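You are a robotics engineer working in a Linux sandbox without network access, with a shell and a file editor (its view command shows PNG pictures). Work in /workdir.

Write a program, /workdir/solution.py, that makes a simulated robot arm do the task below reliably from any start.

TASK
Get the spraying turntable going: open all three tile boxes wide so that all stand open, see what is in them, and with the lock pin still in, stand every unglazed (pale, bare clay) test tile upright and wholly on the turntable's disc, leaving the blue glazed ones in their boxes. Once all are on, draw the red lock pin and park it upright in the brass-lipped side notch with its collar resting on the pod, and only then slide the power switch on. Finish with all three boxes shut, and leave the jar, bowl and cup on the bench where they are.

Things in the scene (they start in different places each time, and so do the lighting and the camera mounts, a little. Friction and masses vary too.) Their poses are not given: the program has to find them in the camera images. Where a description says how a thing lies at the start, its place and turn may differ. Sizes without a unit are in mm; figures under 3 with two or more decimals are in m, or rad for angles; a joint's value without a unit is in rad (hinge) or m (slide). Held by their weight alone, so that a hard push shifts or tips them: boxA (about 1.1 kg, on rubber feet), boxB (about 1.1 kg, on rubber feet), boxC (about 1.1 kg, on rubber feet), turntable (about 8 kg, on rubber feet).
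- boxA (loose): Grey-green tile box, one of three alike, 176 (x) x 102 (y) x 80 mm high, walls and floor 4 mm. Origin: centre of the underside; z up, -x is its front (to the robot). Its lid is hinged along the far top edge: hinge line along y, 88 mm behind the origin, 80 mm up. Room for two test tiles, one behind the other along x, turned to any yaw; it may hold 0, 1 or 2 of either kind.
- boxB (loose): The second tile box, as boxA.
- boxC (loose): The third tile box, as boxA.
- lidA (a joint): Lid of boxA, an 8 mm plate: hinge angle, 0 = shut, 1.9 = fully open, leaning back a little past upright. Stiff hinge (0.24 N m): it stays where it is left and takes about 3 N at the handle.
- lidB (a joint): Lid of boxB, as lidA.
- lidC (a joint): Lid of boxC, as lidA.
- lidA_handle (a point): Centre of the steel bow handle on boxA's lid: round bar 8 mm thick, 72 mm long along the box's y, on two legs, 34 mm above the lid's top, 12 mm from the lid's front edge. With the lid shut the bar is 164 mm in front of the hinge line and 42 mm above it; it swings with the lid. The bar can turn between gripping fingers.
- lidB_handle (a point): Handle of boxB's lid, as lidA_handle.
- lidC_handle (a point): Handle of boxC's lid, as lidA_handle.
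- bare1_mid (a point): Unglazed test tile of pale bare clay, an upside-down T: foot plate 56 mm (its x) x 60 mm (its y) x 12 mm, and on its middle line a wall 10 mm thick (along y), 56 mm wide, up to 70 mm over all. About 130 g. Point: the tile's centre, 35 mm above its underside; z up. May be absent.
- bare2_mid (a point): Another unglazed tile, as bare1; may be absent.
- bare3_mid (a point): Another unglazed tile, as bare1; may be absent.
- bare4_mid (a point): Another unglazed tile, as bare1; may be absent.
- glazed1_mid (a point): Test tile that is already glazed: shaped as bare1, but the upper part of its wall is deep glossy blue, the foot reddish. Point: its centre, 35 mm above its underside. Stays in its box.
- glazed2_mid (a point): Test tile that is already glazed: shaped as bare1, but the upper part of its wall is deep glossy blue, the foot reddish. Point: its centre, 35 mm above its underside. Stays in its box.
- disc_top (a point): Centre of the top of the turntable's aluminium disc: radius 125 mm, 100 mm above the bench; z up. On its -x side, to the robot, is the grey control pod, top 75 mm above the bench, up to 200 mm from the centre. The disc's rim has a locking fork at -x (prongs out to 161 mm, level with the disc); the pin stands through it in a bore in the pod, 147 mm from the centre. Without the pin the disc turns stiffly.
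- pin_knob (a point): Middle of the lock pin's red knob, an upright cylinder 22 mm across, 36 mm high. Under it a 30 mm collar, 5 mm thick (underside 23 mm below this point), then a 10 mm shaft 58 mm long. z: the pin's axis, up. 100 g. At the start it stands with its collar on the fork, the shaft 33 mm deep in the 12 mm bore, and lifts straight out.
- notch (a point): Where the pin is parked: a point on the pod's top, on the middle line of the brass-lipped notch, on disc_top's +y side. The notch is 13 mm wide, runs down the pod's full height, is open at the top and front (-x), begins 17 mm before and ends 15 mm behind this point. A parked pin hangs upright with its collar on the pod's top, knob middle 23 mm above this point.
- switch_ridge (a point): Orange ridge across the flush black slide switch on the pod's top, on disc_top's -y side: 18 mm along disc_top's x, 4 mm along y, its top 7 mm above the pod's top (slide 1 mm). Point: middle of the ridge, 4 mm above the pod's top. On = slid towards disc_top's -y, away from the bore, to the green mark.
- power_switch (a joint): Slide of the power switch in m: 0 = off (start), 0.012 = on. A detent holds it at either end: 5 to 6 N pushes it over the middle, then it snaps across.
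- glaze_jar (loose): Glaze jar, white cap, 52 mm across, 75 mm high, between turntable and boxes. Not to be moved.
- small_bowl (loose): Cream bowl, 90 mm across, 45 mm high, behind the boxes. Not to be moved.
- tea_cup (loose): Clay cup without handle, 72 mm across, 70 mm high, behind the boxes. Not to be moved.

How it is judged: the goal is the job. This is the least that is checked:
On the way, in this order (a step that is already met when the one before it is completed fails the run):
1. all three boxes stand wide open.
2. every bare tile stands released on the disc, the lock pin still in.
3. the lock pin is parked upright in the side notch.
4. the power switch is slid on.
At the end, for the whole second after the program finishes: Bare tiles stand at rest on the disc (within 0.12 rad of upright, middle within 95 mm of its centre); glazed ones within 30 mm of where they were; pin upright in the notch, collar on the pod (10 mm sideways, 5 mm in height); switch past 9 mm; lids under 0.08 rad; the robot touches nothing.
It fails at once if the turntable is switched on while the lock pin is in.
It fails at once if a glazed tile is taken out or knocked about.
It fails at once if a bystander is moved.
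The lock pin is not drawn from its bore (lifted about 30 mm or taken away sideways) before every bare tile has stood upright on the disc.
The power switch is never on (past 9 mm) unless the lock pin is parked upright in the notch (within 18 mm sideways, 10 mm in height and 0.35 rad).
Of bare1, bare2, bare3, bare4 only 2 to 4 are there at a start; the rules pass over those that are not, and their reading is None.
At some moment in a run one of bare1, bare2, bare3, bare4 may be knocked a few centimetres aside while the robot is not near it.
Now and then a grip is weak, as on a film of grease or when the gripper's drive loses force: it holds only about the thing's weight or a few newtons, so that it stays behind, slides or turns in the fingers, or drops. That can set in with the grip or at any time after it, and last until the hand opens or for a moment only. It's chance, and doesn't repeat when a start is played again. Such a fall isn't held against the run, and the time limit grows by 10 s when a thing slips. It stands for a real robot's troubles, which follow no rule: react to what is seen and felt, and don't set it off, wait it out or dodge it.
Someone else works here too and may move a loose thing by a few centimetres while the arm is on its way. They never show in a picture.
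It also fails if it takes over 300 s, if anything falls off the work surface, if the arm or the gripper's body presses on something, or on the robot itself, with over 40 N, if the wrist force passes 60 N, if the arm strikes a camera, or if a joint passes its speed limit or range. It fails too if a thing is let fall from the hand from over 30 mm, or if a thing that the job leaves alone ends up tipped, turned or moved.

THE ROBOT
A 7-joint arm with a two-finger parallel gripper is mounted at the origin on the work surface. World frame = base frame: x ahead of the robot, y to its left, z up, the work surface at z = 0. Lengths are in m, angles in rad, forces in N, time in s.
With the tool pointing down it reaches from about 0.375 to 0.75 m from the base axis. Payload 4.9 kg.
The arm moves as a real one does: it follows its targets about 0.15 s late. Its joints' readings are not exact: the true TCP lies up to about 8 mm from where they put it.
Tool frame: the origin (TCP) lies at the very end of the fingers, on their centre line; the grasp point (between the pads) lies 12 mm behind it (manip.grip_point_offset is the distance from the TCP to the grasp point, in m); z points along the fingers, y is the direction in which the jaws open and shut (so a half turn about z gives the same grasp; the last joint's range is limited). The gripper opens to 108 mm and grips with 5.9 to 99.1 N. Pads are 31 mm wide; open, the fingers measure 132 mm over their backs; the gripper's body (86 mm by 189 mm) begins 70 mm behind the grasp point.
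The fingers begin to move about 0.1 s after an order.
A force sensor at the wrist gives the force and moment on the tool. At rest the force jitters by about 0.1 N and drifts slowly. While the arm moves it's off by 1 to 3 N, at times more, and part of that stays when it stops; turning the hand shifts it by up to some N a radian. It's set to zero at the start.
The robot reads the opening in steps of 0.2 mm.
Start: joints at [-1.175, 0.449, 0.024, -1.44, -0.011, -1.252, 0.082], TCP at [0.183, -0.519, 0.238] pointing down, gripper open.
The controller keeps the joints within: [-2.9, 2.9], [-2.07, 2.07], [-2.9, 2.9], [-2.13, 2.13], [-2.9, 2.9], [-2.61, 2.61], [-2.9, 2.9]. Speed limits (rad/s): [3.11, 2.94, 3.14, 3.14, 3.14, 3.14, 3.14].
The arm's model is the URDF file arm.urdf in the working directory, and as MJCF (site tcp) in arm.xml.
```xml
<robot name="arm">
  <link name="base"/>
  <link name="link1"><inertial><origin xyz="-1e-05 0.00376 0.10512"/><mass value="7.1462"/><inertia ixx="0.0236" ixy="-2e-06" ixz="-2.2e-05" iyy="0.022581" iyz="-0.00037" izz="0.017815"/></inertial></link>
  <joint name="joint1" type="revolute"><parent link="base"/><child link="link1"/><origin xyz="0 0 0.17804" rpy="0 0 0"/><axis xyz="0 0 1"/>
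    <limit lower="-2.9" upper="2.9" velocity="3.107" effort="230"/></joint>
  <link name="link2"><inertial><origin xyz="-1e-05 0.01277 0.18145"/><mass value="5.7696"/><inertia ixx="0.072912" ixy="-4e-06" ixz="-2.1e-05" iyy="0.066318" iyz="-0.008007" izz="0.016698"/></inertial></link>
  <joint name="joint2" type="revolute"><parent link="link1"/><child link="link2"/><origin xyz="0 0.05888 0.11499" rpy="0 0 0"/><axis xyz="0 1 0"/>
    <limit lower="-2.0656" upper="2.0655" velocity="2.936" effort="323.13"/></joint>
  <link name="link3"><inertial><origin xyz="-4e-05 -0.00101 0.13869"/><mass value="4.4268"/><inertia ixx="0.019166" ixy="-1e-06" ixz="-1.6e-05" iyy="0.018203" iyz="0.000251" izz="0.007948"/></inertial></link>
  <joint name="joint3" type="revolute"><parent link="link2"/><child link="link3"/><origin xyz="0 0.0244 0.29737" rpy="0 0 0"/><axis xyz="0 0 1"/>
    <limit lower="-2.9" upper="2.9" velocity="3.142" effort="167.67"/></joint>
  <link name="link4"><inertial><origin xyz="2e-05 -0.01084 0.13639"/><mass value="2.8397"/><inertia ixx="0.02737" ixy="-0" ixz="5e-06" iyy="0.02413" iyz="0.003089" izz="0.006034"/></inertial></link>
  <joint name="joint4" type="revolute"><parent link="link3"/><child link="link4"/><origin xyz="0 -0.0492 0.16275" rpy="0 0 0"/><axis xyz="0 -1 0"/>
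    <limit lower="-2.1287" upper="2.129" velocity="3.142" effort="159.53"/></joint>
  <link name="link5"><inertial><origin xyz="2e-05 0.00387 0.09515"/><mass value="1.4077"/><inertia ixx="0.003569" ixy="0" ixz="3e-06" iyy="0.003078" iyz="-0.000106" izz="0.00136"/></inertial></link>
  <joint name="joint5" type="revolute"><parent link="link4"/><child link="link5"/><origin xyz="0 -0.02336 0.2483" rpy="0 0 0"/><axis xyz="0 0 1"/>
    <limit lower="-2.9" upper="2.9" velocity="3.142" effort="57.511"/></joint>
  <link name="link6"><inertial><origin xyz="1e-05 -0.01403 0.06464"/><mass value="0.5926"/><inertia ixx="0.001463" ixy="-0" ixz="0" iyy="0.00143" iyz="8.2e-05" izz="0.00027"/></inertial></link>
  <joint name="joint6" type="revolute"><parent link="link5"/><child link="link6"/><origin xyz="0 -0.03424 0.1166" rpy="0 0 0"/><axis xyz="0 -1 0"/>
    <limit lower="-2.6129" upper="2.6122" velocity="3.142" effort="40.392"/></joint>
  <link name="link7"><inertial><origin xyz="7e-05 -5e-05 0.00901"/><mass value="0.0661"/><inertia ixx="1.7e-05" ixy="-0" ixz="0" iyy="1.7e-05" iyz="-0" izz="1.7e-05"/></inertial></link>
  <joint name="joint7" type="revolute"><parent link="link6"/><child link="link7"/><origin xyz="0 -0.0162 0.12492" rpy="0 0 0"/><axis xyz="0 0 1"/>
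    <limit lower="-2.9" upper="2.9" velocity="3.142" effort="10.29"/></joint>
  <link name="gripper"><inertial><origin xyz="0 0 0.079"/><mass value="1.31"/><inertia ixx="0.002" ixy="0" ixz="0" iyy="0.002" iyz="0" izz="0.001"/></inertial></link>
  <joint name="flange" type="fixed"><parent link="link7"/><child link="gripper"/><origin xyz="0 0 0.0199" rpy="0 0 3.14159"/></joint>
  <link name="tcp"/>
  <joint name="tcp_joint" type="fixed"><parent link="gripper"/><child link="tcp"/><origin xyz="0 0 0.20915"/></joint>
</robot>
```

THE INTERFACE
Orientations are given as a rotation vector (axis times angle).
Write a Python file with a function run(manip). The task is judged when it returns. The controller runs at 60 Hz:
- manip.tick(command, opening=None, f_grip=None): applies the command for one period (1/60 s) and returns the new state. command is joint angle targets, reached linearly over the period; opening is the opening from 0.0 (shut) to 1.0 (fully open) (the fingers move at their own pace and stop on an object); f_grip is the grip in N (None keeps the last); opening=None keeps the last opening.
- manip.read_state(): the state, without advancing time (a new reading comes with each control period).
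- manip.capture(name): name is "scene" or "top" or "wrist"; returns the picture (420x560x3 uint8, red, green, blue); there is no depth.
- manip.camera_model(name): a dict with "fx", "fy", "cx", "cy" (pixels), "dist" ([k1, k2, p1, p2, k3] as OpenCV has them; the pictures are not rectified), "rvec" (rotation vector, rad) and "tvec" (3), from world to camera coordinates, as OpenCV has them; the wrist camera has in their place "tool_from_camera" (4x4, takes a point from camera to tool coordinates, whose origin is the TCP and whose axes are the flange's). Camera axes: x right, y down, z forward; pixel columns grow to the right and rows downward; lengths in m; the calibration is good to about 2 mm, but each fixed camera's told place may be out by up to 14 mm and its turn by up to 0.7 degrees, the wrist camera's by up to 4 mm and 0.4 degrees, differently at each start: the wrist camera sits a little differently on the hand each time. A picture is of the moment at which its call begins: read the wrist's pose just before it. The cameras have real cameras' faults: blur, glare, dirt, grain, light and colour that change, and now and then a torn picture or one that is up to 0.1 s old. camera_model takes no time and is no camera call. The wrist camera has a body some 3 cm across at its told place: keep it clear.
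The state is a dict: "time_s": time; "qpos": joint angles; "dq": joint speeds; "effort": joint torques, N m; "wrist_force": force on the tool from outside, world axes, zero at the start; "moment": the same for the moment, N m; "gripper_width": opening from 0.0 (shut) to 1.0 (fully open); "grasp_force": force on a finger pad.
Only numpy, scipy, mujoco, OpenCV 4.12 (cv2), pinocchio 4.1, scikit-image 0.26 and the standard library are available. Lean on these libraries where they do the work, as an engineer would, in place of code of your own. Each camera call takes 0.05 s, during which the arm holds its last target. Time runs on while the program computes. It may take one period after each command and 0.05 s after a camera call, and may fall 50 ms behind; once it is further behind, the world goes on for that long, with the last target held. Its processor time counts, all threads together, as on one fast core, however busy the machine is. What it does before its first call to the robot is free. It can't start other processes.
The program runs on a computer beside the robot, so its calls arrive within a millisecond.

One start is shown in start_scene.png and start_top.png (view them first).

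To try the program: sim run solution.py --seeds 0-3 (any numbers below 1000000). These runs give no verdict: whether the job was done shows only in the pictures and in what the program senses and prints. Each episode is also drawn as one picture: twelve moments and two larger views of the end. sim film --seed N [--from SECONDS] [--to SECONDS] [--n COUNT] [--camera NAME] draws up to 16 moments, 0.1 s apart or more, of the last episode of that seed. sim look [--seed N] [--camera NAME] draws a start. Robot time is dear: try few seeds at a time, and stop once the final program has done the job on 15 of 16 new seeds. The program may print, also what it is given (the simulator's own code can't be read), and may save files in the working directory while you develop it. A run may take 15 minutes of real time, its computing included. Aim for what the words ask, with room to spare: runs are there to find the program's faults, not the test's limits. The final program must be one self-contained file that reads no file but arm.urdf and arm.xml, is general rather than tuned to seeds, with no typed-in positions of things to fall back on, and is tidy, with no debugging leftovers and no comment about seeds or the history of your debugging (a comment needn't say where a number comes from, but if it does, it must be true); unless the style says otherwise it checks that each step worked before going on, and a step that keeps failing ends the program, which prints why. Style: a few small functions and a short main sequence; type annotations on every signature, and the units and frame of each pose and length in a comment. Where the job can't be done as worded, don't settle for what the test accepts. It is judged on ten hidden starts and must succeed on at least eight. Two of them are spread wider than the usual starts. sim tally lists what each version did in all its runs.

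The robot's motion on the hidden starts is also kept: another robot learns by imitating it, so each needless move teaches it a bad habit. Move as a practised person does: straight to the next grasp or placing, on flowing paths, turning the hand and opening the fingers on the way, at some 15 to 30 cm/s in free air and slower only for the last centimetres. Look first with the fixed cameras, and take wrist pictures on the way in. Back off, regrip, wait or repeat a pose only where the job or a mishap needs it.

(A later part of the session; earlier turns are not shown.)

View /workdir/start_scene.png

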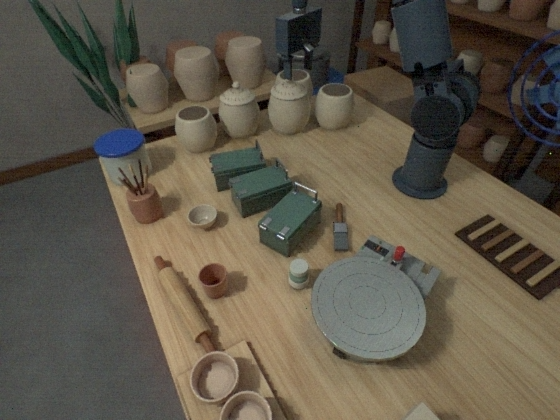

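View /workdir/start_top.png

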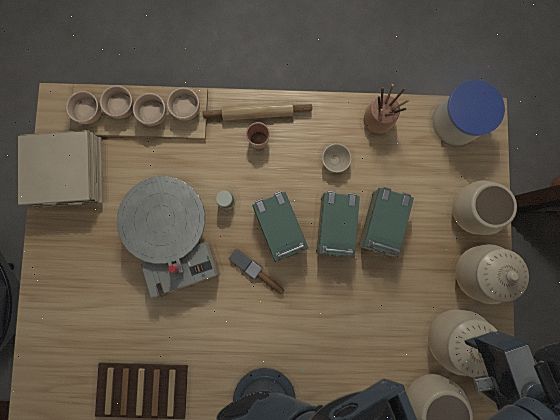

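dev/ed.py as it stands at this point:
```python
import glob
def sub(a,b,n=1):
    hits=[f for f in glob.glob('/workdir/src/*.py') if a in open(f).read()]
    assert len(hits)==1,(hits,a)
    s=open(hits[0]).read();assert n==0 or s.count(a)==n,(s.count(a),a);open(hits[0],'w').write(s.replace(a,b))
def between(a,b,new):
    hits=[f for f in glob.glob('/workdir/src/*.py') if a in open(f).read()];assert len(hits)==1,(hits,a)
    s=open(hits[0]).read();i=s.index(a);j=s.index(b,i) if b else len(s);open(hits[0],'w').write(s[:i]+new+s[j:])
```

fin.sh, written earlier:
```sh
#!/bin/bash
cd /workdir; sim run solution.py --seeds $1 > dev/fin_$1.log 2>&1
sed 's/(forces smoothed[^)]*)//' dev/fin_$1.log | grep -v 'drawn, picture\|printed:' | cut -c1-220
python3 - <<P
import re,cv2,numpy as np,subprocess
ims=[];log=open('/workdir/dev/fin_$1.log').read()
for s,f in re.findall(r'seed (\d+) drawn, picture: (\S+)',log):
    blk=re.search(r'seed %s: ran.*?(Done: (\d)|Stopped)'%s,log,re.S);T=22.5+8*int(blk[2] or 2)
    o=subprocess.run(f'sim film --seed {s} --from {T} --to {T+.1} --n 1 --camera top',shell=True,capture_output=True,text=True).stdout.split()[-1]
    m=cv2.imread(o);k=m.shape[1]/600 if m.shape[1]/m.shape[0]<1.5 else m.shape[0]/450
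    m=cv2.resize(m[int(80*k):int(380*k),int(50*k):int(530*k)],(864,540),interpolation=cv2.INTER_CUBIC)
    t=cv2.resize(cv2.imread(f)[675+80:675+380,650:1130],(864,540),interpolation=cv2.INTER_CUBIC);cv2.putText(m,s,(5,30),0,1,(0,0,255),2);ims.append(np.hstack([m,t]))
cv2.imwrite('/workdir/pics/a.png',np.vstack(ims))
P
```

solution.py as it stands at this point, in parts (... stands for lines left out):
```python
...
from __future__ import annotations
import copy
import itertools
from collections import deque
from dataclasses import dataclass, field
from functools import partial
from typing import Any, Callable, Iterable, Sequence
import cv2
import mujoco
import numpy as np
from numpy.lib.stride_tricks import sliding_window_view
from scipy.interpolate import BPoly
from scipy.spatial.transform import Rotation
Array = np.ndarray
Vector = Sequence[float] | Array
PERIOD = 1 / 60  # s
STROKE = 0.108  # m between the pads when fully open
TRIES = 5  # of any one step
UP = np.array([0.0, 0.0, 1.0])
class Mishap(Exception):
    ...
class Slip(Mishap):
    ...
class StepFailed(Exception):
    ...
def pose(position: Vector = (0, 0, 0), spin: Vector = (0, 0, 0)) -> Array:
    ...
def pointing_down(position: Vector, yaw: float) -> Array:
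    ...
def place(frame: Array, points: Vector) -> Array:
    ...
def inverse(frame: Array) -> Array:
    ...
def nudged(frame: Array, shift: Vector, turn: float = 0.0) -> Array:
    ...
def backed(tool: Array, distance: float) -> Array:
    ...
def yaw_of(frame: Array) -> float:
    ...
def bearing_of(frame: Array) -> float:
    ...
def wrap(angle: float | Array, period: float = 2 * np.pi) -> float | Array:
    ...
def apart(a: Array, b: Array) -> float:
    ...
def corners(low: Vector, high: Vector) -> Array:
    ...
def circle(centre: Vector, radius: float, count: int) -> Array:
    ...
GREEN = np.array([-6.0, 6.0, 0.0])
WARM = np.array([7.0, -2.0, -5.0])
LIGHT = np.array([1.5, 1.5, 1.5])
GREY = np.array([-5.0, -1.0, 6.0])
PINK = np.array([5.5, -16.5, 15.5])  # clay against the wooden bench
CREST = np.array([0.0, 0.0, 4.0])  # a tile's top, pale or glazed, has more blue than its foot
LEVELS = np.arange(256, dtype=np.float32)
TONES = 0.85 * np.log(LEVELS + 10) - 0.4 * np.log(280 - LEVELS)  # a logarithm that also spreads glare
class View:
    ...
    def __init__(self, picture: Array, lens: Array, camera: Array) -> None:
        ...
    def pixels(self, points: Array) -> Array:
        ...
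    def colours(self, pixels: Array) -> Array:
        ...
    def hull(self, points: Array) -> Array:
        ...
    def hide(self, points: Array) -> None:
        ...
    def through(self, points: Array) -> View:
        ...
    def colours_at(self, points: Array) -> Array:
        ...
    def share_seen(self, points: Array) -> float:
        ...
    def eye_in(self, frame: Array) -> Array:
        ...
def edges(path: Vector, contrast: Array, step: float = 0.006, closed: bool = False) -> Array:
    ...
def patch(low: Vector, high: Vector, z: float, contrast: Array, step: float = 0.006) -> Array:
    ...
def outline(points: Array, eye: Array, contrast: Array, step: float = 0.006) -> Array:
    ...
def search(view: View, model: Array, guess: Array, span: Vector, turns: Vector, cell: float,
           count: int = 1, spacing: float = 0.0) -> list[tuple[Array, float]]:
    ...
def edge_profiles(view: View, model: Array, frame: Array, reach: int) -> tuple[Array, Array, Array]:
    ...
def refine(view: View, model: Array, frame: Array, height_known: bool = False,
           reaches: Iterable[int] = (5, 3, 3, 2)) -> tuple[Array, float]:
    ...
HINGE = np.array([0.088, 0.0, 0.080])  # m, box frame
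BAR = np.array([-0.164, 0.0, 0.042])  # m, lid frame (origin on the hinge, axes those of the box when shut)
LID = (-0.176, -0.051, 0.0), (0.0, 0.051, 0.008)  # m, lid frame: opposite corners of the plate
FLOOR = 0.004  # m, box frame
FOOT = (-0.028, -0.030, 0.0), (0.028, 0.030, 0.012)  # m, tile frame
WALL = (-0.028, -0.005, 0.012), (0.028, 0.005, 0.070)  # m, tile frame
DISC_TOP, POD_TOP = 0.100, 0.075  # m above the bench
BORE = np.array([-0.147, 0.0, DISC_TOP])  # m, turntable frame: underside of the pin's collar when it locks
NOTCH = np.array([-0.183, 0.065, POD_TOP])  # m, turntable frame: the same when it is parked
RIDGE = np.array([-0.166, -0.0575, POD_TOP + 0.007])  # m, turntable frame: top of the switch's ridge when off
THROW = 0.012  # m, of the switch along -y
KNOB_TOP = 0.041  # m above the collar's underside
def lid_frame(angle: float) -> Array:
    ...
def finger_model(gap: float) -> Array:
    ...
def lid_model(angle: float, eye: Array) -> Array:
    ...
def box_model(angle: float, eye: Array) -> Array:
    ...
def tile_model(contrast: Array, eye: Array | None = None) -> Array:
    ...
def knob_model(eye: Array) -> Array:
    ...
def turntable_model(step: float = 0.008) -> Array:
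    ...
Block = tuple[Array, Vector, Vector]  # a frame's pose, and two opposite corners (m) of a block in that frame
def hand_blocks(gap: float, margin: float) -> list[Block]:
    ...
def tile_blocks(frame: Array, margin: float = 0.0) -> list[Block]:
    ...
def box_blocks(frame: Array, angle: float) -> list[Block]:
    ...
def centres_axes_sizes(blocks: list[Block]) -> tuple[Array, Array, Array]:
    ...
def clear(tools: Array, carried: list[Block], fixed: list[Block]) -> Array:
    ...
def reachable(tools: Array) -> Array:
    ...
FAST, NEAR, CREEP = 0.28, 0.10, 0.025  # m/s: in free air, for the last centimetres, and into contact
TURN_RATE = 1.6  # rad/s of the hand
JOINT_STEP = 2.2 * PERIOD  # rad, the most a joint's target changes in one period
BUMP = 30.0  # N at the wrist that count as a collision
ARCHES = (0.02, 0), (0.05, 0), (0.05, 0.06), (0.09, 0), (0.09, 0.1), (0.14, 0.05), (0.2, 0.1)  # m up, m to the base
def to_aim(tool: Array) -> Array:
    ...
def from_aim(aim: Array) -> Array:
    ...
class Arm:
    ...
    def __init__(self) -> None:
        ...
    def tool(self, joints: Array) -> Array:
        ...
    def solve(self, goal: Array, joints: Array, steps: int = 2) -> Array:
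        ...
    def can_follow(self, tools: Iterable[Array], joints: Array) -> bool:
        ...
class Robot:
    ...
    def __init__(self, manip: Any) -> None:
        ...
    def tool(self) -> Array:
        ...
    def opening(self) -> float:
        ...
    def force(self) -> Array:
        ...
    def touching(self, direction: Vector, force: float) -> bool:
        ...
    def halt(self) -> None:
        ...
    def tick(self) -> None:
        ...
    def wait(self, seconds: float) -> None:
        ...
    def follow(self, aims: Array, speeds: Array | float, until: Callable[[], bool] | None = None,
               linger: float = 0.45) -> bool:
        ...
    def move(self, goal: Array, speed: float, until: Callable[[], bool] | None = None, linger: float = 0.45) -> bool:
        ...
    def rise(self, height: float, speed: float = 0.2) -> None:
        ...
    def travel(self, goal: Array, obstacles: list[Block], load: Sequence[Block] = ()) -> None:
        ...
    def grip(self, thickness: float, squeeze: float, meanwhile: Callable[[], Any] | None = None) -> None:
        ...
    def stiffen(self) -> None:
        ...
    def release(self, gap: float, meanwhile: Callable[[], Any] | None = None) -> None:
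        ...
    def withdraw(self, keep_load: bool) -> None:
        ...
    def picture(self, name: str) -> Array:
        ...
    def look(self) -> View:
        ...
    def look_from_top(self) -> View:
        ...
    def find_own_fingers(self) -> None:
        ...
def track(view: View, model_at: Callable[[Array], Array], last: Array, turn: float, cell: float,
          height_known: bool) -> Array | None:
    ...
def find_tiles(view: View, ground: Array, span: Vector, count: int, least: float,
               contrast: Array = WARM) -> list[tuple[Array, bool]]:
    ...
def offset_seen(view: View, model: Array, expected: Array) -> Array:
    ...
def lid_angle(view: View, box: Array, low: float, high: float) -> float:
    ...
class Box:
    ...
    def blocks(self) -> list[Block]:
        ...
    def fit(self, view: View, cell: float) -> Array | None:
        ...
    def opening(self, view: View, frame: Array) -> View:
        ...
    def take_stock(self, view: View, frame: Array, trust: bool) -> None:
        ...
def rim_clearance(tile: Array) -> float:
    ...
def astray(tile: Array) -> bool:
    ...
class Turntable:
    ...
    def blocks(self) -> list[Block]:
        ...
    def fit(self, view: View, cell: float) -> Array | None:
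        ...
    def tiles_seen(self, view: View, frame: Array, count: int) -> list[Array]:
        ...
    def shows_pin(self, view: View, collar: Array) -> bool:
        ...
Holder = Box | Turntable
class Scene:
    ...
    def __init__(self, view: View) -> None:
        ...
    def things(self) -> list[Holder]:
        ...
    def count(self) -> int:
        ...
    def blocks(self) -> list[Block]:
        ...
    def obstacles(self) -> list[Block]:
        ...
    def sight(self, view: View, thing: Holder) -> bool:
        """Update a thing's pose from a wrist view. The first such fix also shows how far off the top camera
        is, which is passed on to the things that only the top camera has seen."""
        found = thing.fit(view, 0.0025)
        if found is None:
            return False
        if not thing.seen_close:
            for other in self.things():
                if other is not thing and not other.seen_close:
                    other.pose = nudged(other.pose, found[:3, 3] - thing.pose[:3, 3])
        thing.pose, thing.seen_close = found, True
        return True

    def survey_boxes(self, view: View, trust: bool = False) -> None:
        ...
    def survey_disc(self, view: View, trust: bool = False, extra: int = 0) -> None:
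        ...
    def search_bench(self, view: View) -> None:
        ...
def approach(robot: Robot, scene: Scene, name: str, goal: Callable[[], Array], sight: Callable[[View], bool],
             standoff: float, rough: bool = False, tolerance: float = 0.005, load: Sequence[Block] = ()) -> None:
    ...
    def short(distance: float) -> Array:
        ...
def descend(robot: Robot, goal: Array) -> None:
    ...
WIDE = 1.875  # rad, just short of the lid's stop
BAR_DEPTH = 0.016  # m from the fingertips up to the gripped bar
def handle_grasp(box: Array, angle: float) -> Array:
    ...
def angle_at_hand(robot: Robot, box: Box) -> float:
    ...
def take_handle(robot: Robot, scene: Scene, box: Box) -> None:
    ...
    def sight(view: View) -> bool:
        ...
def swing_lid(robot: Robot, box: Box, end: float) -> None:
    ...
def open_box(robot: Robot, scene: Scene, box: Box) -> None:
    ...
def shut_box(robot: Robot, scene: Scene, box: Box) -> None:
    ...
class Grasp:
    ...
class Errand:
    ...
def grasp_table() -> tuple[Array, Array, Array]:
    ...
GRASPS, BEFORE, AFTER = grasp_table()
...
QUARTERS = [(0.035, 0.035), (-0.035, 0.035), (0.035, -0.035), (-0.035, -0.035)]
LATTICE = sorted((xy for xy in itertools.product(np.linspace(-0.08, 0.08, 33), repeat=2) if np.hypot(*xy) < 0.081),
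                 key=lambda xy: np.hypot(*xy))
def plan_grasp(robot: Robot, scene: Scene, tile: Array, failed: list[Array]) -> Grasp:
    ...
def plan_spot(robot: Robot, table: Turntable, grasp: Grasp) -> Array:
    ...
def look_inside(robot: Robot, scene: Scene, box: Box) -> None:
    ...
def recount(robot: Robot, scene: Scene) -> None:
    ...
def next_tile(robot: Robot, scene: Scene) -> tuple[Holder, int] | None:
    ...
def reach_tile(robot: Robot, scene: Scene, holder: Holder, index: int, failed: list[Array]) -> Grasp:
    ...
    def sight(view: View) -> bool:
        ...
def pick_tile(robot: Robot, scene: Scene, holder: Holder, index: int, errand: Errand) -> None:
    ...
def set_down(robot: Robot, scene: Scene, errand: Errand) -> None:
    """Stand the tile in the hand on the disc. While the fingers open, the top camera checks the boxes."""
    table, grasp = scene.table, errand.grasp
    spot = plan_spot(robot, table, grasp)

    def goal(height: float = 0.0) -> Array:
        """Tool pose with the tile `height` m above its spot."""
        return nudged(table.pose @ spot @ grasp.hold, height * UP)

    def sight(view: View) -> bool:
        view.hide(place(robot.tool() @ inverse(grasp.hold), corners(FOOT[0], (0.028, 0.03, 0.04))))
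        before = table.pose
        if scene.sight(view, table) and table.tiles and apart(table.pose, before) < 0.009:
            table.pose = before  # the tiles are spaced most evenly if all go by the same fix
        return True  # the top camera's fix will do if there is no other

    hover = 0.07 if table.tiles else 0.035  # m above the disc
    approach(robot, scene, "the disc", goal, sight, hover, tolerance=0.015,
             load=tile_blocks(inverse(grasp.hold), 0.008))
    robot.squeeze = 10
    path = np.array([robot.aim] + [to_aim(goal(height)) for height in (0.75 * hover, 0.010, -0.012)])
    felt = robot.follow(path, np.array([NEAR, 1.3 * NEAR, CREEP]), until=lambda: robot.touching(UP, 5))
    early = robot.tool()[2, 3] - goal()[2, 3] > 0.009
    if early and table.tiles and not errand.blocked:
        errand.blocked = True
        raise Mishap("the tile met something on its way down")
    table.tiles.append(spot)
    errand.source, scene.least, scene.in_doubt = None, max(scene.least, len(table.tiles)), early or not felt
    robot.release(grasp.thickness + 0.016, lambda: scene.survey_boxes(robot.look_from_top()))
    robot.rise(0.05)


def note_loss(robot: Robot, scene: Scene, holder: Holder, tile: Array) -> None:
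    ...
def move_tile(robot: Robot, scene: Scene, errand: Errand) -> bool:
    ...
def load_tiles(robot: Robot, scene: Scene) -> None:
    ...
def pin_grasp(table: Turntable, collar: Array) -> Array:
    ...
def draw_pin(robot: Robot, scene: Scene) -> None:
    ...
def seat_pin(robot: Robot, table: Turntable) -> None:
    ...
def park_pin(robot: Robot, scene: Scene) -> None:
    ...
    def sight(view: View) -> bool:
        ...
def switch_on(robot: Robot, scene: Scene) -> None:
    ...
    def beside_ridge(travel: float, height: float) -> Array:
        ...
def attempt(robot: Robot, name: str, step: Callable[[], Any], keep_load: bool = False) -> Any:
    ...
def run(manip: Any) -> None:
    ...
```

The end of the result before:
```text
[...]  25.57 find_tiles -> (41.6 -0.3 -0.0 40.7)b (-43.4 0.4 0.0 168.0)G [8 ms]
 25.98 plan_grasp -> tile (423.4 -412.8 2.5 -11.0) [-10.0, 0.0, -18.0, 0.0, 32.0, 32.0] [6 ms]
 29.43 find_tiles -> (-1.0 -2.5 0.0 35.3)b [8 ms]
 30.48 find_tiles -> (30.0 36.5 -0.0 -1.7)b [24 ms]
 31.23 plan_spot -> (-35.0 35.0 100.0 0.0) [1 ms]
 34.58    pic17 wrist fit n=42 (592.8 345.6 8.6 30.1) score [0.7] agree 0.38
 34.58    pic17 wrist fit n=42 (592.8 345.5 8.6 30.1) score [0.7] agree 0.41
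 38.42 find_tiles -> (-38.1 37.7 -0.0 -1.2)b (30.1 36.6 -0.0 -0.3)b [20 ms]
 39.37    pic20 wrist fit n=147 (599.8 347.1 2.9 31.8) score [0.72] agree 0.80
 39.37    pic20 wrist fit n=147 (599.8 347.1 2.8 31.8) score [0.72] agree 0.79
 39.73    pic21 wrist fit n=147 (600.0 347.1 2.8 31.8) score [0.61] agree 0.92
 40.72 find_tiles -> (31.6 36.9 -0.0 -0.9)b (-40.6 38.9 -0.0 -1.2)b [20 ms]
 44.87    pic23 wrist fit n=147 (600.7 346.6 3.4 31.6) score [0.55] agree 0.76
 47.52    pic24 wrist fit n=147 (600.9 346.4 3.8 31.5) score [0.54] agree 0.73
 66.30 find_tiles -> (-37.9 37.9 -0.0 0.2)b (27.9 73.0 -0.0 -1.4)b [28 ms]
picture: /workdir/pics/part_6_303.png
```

```bash
cd /workdir && python3 dev/show.py 303 tk 35.4 36.6 3; python3 dev/show.py 303 tk 25.0 25.6 3; python3 dev/show.py 303 ev 0 17 | cut -c1-120; python3 dev/show.py 303 pics 13,17 1.7
```

View /workdir/pics/a.png

```text
35.41 [552.9 360.9 154.5] [552.6 360.7 163. ] F [ 0.4  0.4 -1.2] w10.0/0 g10.0 set_down
35.46 [552.9 360.9 153.1] [552.6 360.6 159.1] F [-0.3  1.3 -1.9] w10.0/0 g10.0 set_down
35.51 [552.9 360.9 151.8] [552.6 360.7 156.3] F [ 0.   0.9 -1.2] w10.0/0 g10.0 set_down
35.56 [552.9 360.9 150.6] [552.7 360.8 154.4] F [ 0.2  1.2 -1.5] w10.0/0 g10.0 set_down
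35.61 [552.9 360.9 149.3] [552.9 360.9 153.1] F [-0.1  1.4 -1. ] w10.0/0 g10.0 set_down
35.66 [552.9 360.9 148.1] [553. 361. 152.] F [ 0.   0.9 -1.2] w10.0/0 g10.0 set_down
35.71 [552.9 360.9 146.8] [553.1 361.  150.9] F [-0.3  0.9 -0.9] w10.0/0 g10.0 set_down
35.76 [552.9 360.9 145.6] [553.1 361.  149.7] F [-0.2  0.8 -0.6] w10.0/0 g10.0 set_down
35.81 [552.9 360.9 144.3] [553.1 361.  148.4] F [ 0.1  0.6 -1. ] w10.0/0 g10.0 set_down
35.86 [552.9 360.9 143.1] [553.1 361.  147. ] F [ 0.2  0.5 -0.8] w10.0/0 g10.0 set_down
35.91 [552.9 360.9 141.8] [553.  360.9 145.7] F [-0.3  0.7 -0.9] w10.0/0 g10.0 set_down
35.96 [552.9 360.9 140.6] [553.  360.9 144.4] F [-0.5  0.9 -0.5] w10.0/0 g10.0 set_down
36.01 [552.9 360.9 139.3] [553.  360.9 143. ] F [-0.3  0.6 -0.8] w10.0/0 g10.0 set_down
36.06 [552.9 360.9 138.1] [553.  360.9 141.7] F [-0.2  0.5 -0.8] w10.0/0 g10.0 set_down
36.11 [552.9 360.9 137. ] [553.  360.9 140.4] F [-0.3  0.8 -1. ] w10.0/0 g10.0 set_down
36.16 [552.9 360.9 136.2] [552.9 360.9 139.2] F [-0.1  1.  -1. ] w10.0/0 g10.0 set_down
36.21 [552.9 360.9 135.6] [552.9 360.8 138. ] F [-0.3  0.8 -1.1] w10.0/0 g10.0 set_down
36.26 [552.9 360.9 135.3] [552.9 360.8 137. ] F [-0.2  0.7 -1. ] w10.0/0 g10.0 set_down
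36.31 [552.9 360.9 135.2] [552.9 360.8 136.2] F [-0.1  0.8 -1.1] w10.0/0 g10.0 set_down
36.36 [552.9 360.9 135.2] [552.9 360.8 135.8] F [-0.8  0.3  3.3] w10.0/0 g10.0 set_down
36.41 [552.9 360.9 135.2] [553.2 361.  135.7] F [-0.4  0.5  3. ] w10.0/0 g10.0 set_down
36.46 [552.9 360.9 135.2] [553.2 361.  135.8] F [-0.4  0.7  2. ] w10.0/0 g10.0 set_down
25.01 [612.5 395.4 146.2] [612.7 395.3 150.1] F [-0.2  1.  -0.8] w10.0/0 g10.0 set_down
25.06 [612.5 395.4 145. ] [612.7 395.3 148.8] F [-0.   0.9 -0.5] w10.0/0 g10.0 set_down
25.11 [612.5 395.4 143.7] [612.7 395.3 147.5] F [-0.3  0.7 -0.8] w10.0/0 g10.0 set_down
25.16 [612.5 395.4 142.5] [612.6 395.3 146.2] F [-0.2  0.5 -1.1] w10.0/0 g10.0 set_down
25.21 [612.5 395.4 141.2] [612.6 395.3 145. ] F [-0.2  0.6 -0.9] w10.0/0 g10.0 set_down
25.26 [612.5 395.4 140. ] [612.6 395.3 143.7] F [-0.1  1.1 -0.5] w10.0/0 g10.0 set_down
25.31 [612.5 395.4 138.7] [612.5 395.4 142.4] F [-0.1  0.6 -0.8] w10.0/0 g10.0 set_down
25.36 [612.5 395.4 137.5] [612.5 395.4 141.1] F [-0.2  0.9 -0.6] w10.0/0 g10.0 set_down
25.41 [612.5 395.4 136.5] [612.5 395.4 139.8] F [-0.3  0.9 -1.2] w10.0/0 g10.0 set_down
25.46 [612.5 395.4 135.7] [612.5 395.4 138.6] F [-0.1  1.  -1.2] w10.0/0 g10.0 set_down
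25.51 [612.5 395.4 135.2] [612.5 395.3 137.5] F [-0.5  0.9 -1.3] w10.0/0 g10.0 set_down
25.56 [612.5 395.4 135. ] [612.5 395.4 136.6] F [0.6 1.  5.3] w10.0/0 g10.0 set_down
  0.00    pic0 wrist fit n=50 (1.6 -2.8 0.1 -0.0) score [1.0] agree 0.96
  0.00    pic1 top fit n=114 (399.6 -385.8 -0.0 -52.2) score [0.79] agree 0.98
  0.00    pic1 top fit n=114 (529.1 -270.6 -0.0 -28.8) score [0.77] agree 1.00
  0.00    pic1 top fit n=114 (557.8 -90.2 -0.0 -14.7) score [0.81] agree 0.98
  0.00    pic1 top fit n=147 (619.8 335.6 -0.0 30.0) score [0.79] agree 0.93
  1.65    pic2 wrist fit n=114 (398.3 -380.0 1.6 -51.4) score [0.85] agree 0.70
  1.65    pic2 wrist fit n=114 (398.4 -380.0 2.9 -51.3) score [0.85] agree 0.78
  1.93    pic3 wrist fit n=114 (397.8 -379.9 -1.5 -51.7) score [0.82] agree 0.72
  1.93    pic3 wrist fit n=114 (397.8 -379.9 -1.5 -51.7) score [0.82] agree 0.72
  6.98    pic4 wrist fit n=114 (524.1 -262.7 0.8 -27.4) score [0.86] agree 0.70
  6.98    pic4 wrist fit n=114 (524.6 -261.7 2.0 -28.0) score [0.86] agree 0.61
  7.32    pic5 wrist fit n=114 (524.3 -262.2 2.0 -28.5) score [0.79] agree 0.67
 12.50    pic6 wrist fit n=114 (548.8 -79.7 1.7 -14.3) score [0.85] agree 0.54
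 12.50    pic6 wrist fit n=114 (549.8 -79.1 8.6 -13.7) score [0.85] agree 0.69
 12.73    pic7 wrist fit n=114 (548.8 -81.1 1.4 -14.1) score [0.78] agree 0.70
 12.73    pic7 wrist fit n=114 (548.8 -81.1 1.5 -14.0) score [0.78] agree 0.73
 12.97    pic8 wrist fit n=114 (548.6 -84.2 0.4 -12.8) score [0.64] agree 0.81
 12.97    pic8 wrist fit n=114 (548.9 -81.5 1.4 -14.3) score [0.64] agree 0.73
 16.20    pic9 top fit n=171 (399.7 -386.6 -1.5 -52.7) score [0.65] agree 0.77
 16.20    pic9 top fit n=72 (424.4 -420.8 2.5 -14.8) score [0.72, 0.66] agree 0.94
 16.20    pic9 top fit n=72 (373.8 -352.1 2.5 116.5) score [0.72, 0.66] agree 0.62
 16.20 find_tiles -> (42.2 -1.1 -0.0 37.9)b (-43.1 0.3 0.0 169.1)G [12 ms]
 16.20    pic9 top fit n=171 (529.6 -269.8 2.0 -28.9) score [0.69] agree 0.78
 16.20    pic9 top fit n=72 (566.9 -289.5 6.0 -5.9) score [0.58, 0.16] agree 0.78
 16.20 find_tiles -> (42.2 0.7 -0.0 23.0)b [8 ms]
```

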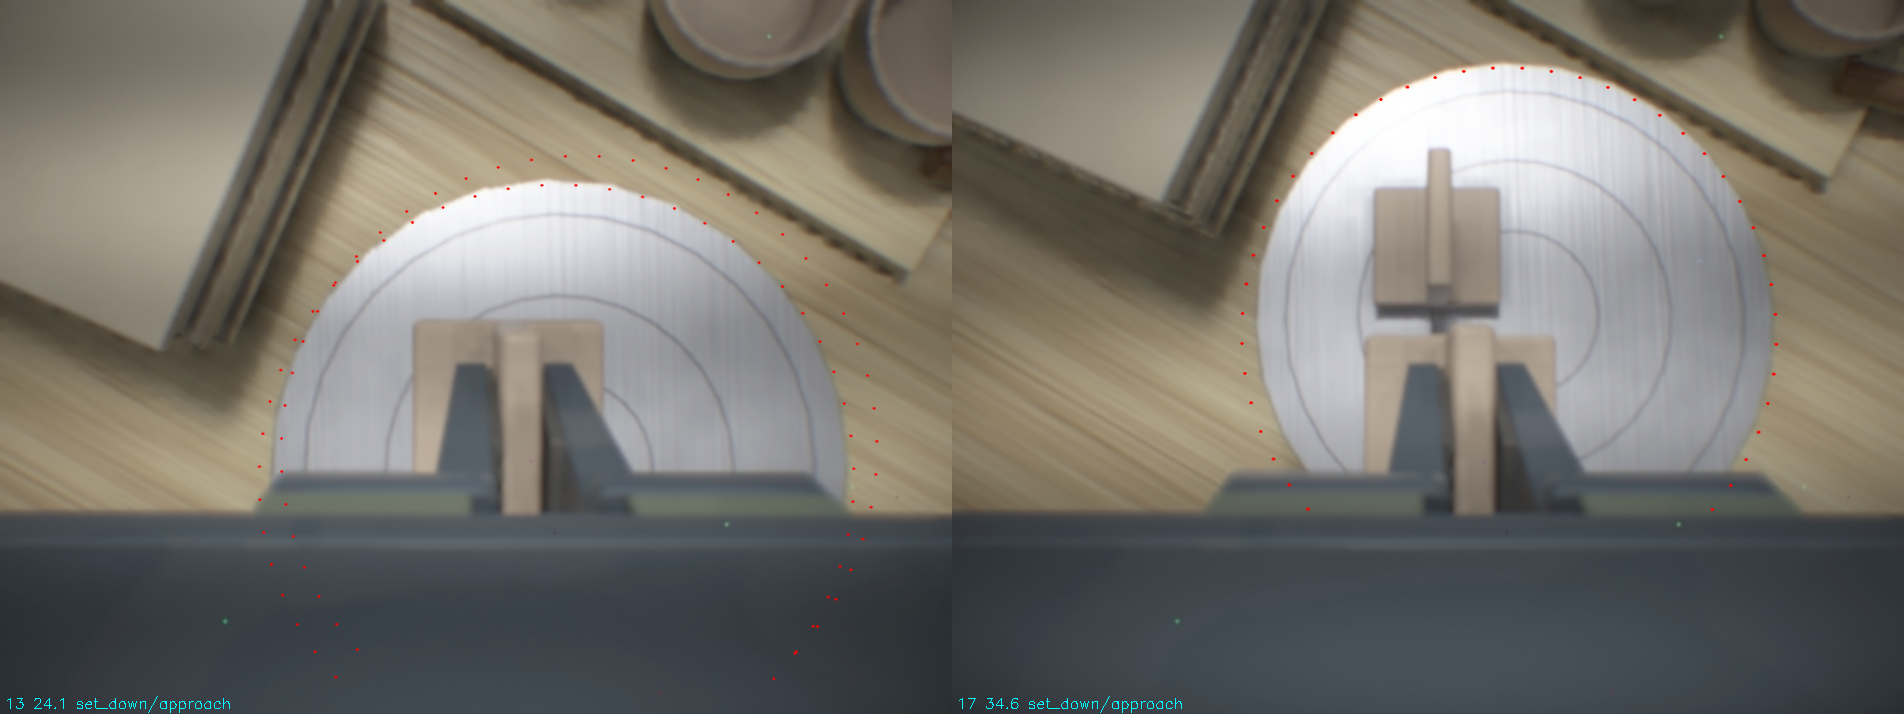

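```bash
cd /workdir/dev && python3 - <<'E'
from ed import *
sub('''        thing.pose, thing.seen_close = found, True
''','''        thing.pose, thing.seen_close = found, True
        if not self.table.seen_close:  # it stands on the same bench as the boxes
            self.table.pose[2, 3] = np.median([box.pose[2, 3] for box in self.boxes])
''')
sub('(0.75 * hover, 0.010, -0.012)','(0.75 * hover, 0.010, -0.016)')
E
cd ..; cat src/*.py > solution.py; md5sum solution.py; awk 'length>120' solution.py; dev/fin.sh 400-403
```

View /workdir/pics/a.png

```text
536921bfa11f9d57333fededf9f8f8c8  solution.py
seed 400: ran (72.05 s, 0.05 s of it while the program computed)
  peaks : {'wrist_N': 15.68, 'joint_speed': 0.53}; upsets: ['bare3 knocked at 59.7 s']
    Done: 3 tiles stand on the disc.
seed 401: ran (63.48 s)
  peaks : {'wrist_N': 15.0, 'joint_speed': 0.53}
    Done: 2 tiles stand on the disc.
seed 402: ran (89.63 s)
  peaks : {'wrist_N': 14.94, 'joint_speed': 0.55}
    35.4 s, loading a tile: the wrist camera gives no steady fix on the tile
    58.4 s, loading a tile: the wrist camera gives no steady fix on the tile
    Done: 4 tiles stand on the disc.
seed 403: ran (60.04 s, 0.09 s of it while the program computed)
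  peaks : {'wrist_N': 17.12, 'joint_speed': 0.56}; upsets: ['bare2 knocked at 8.3 s']
    Done: 2 tiles stand on the disc.
4 run
```

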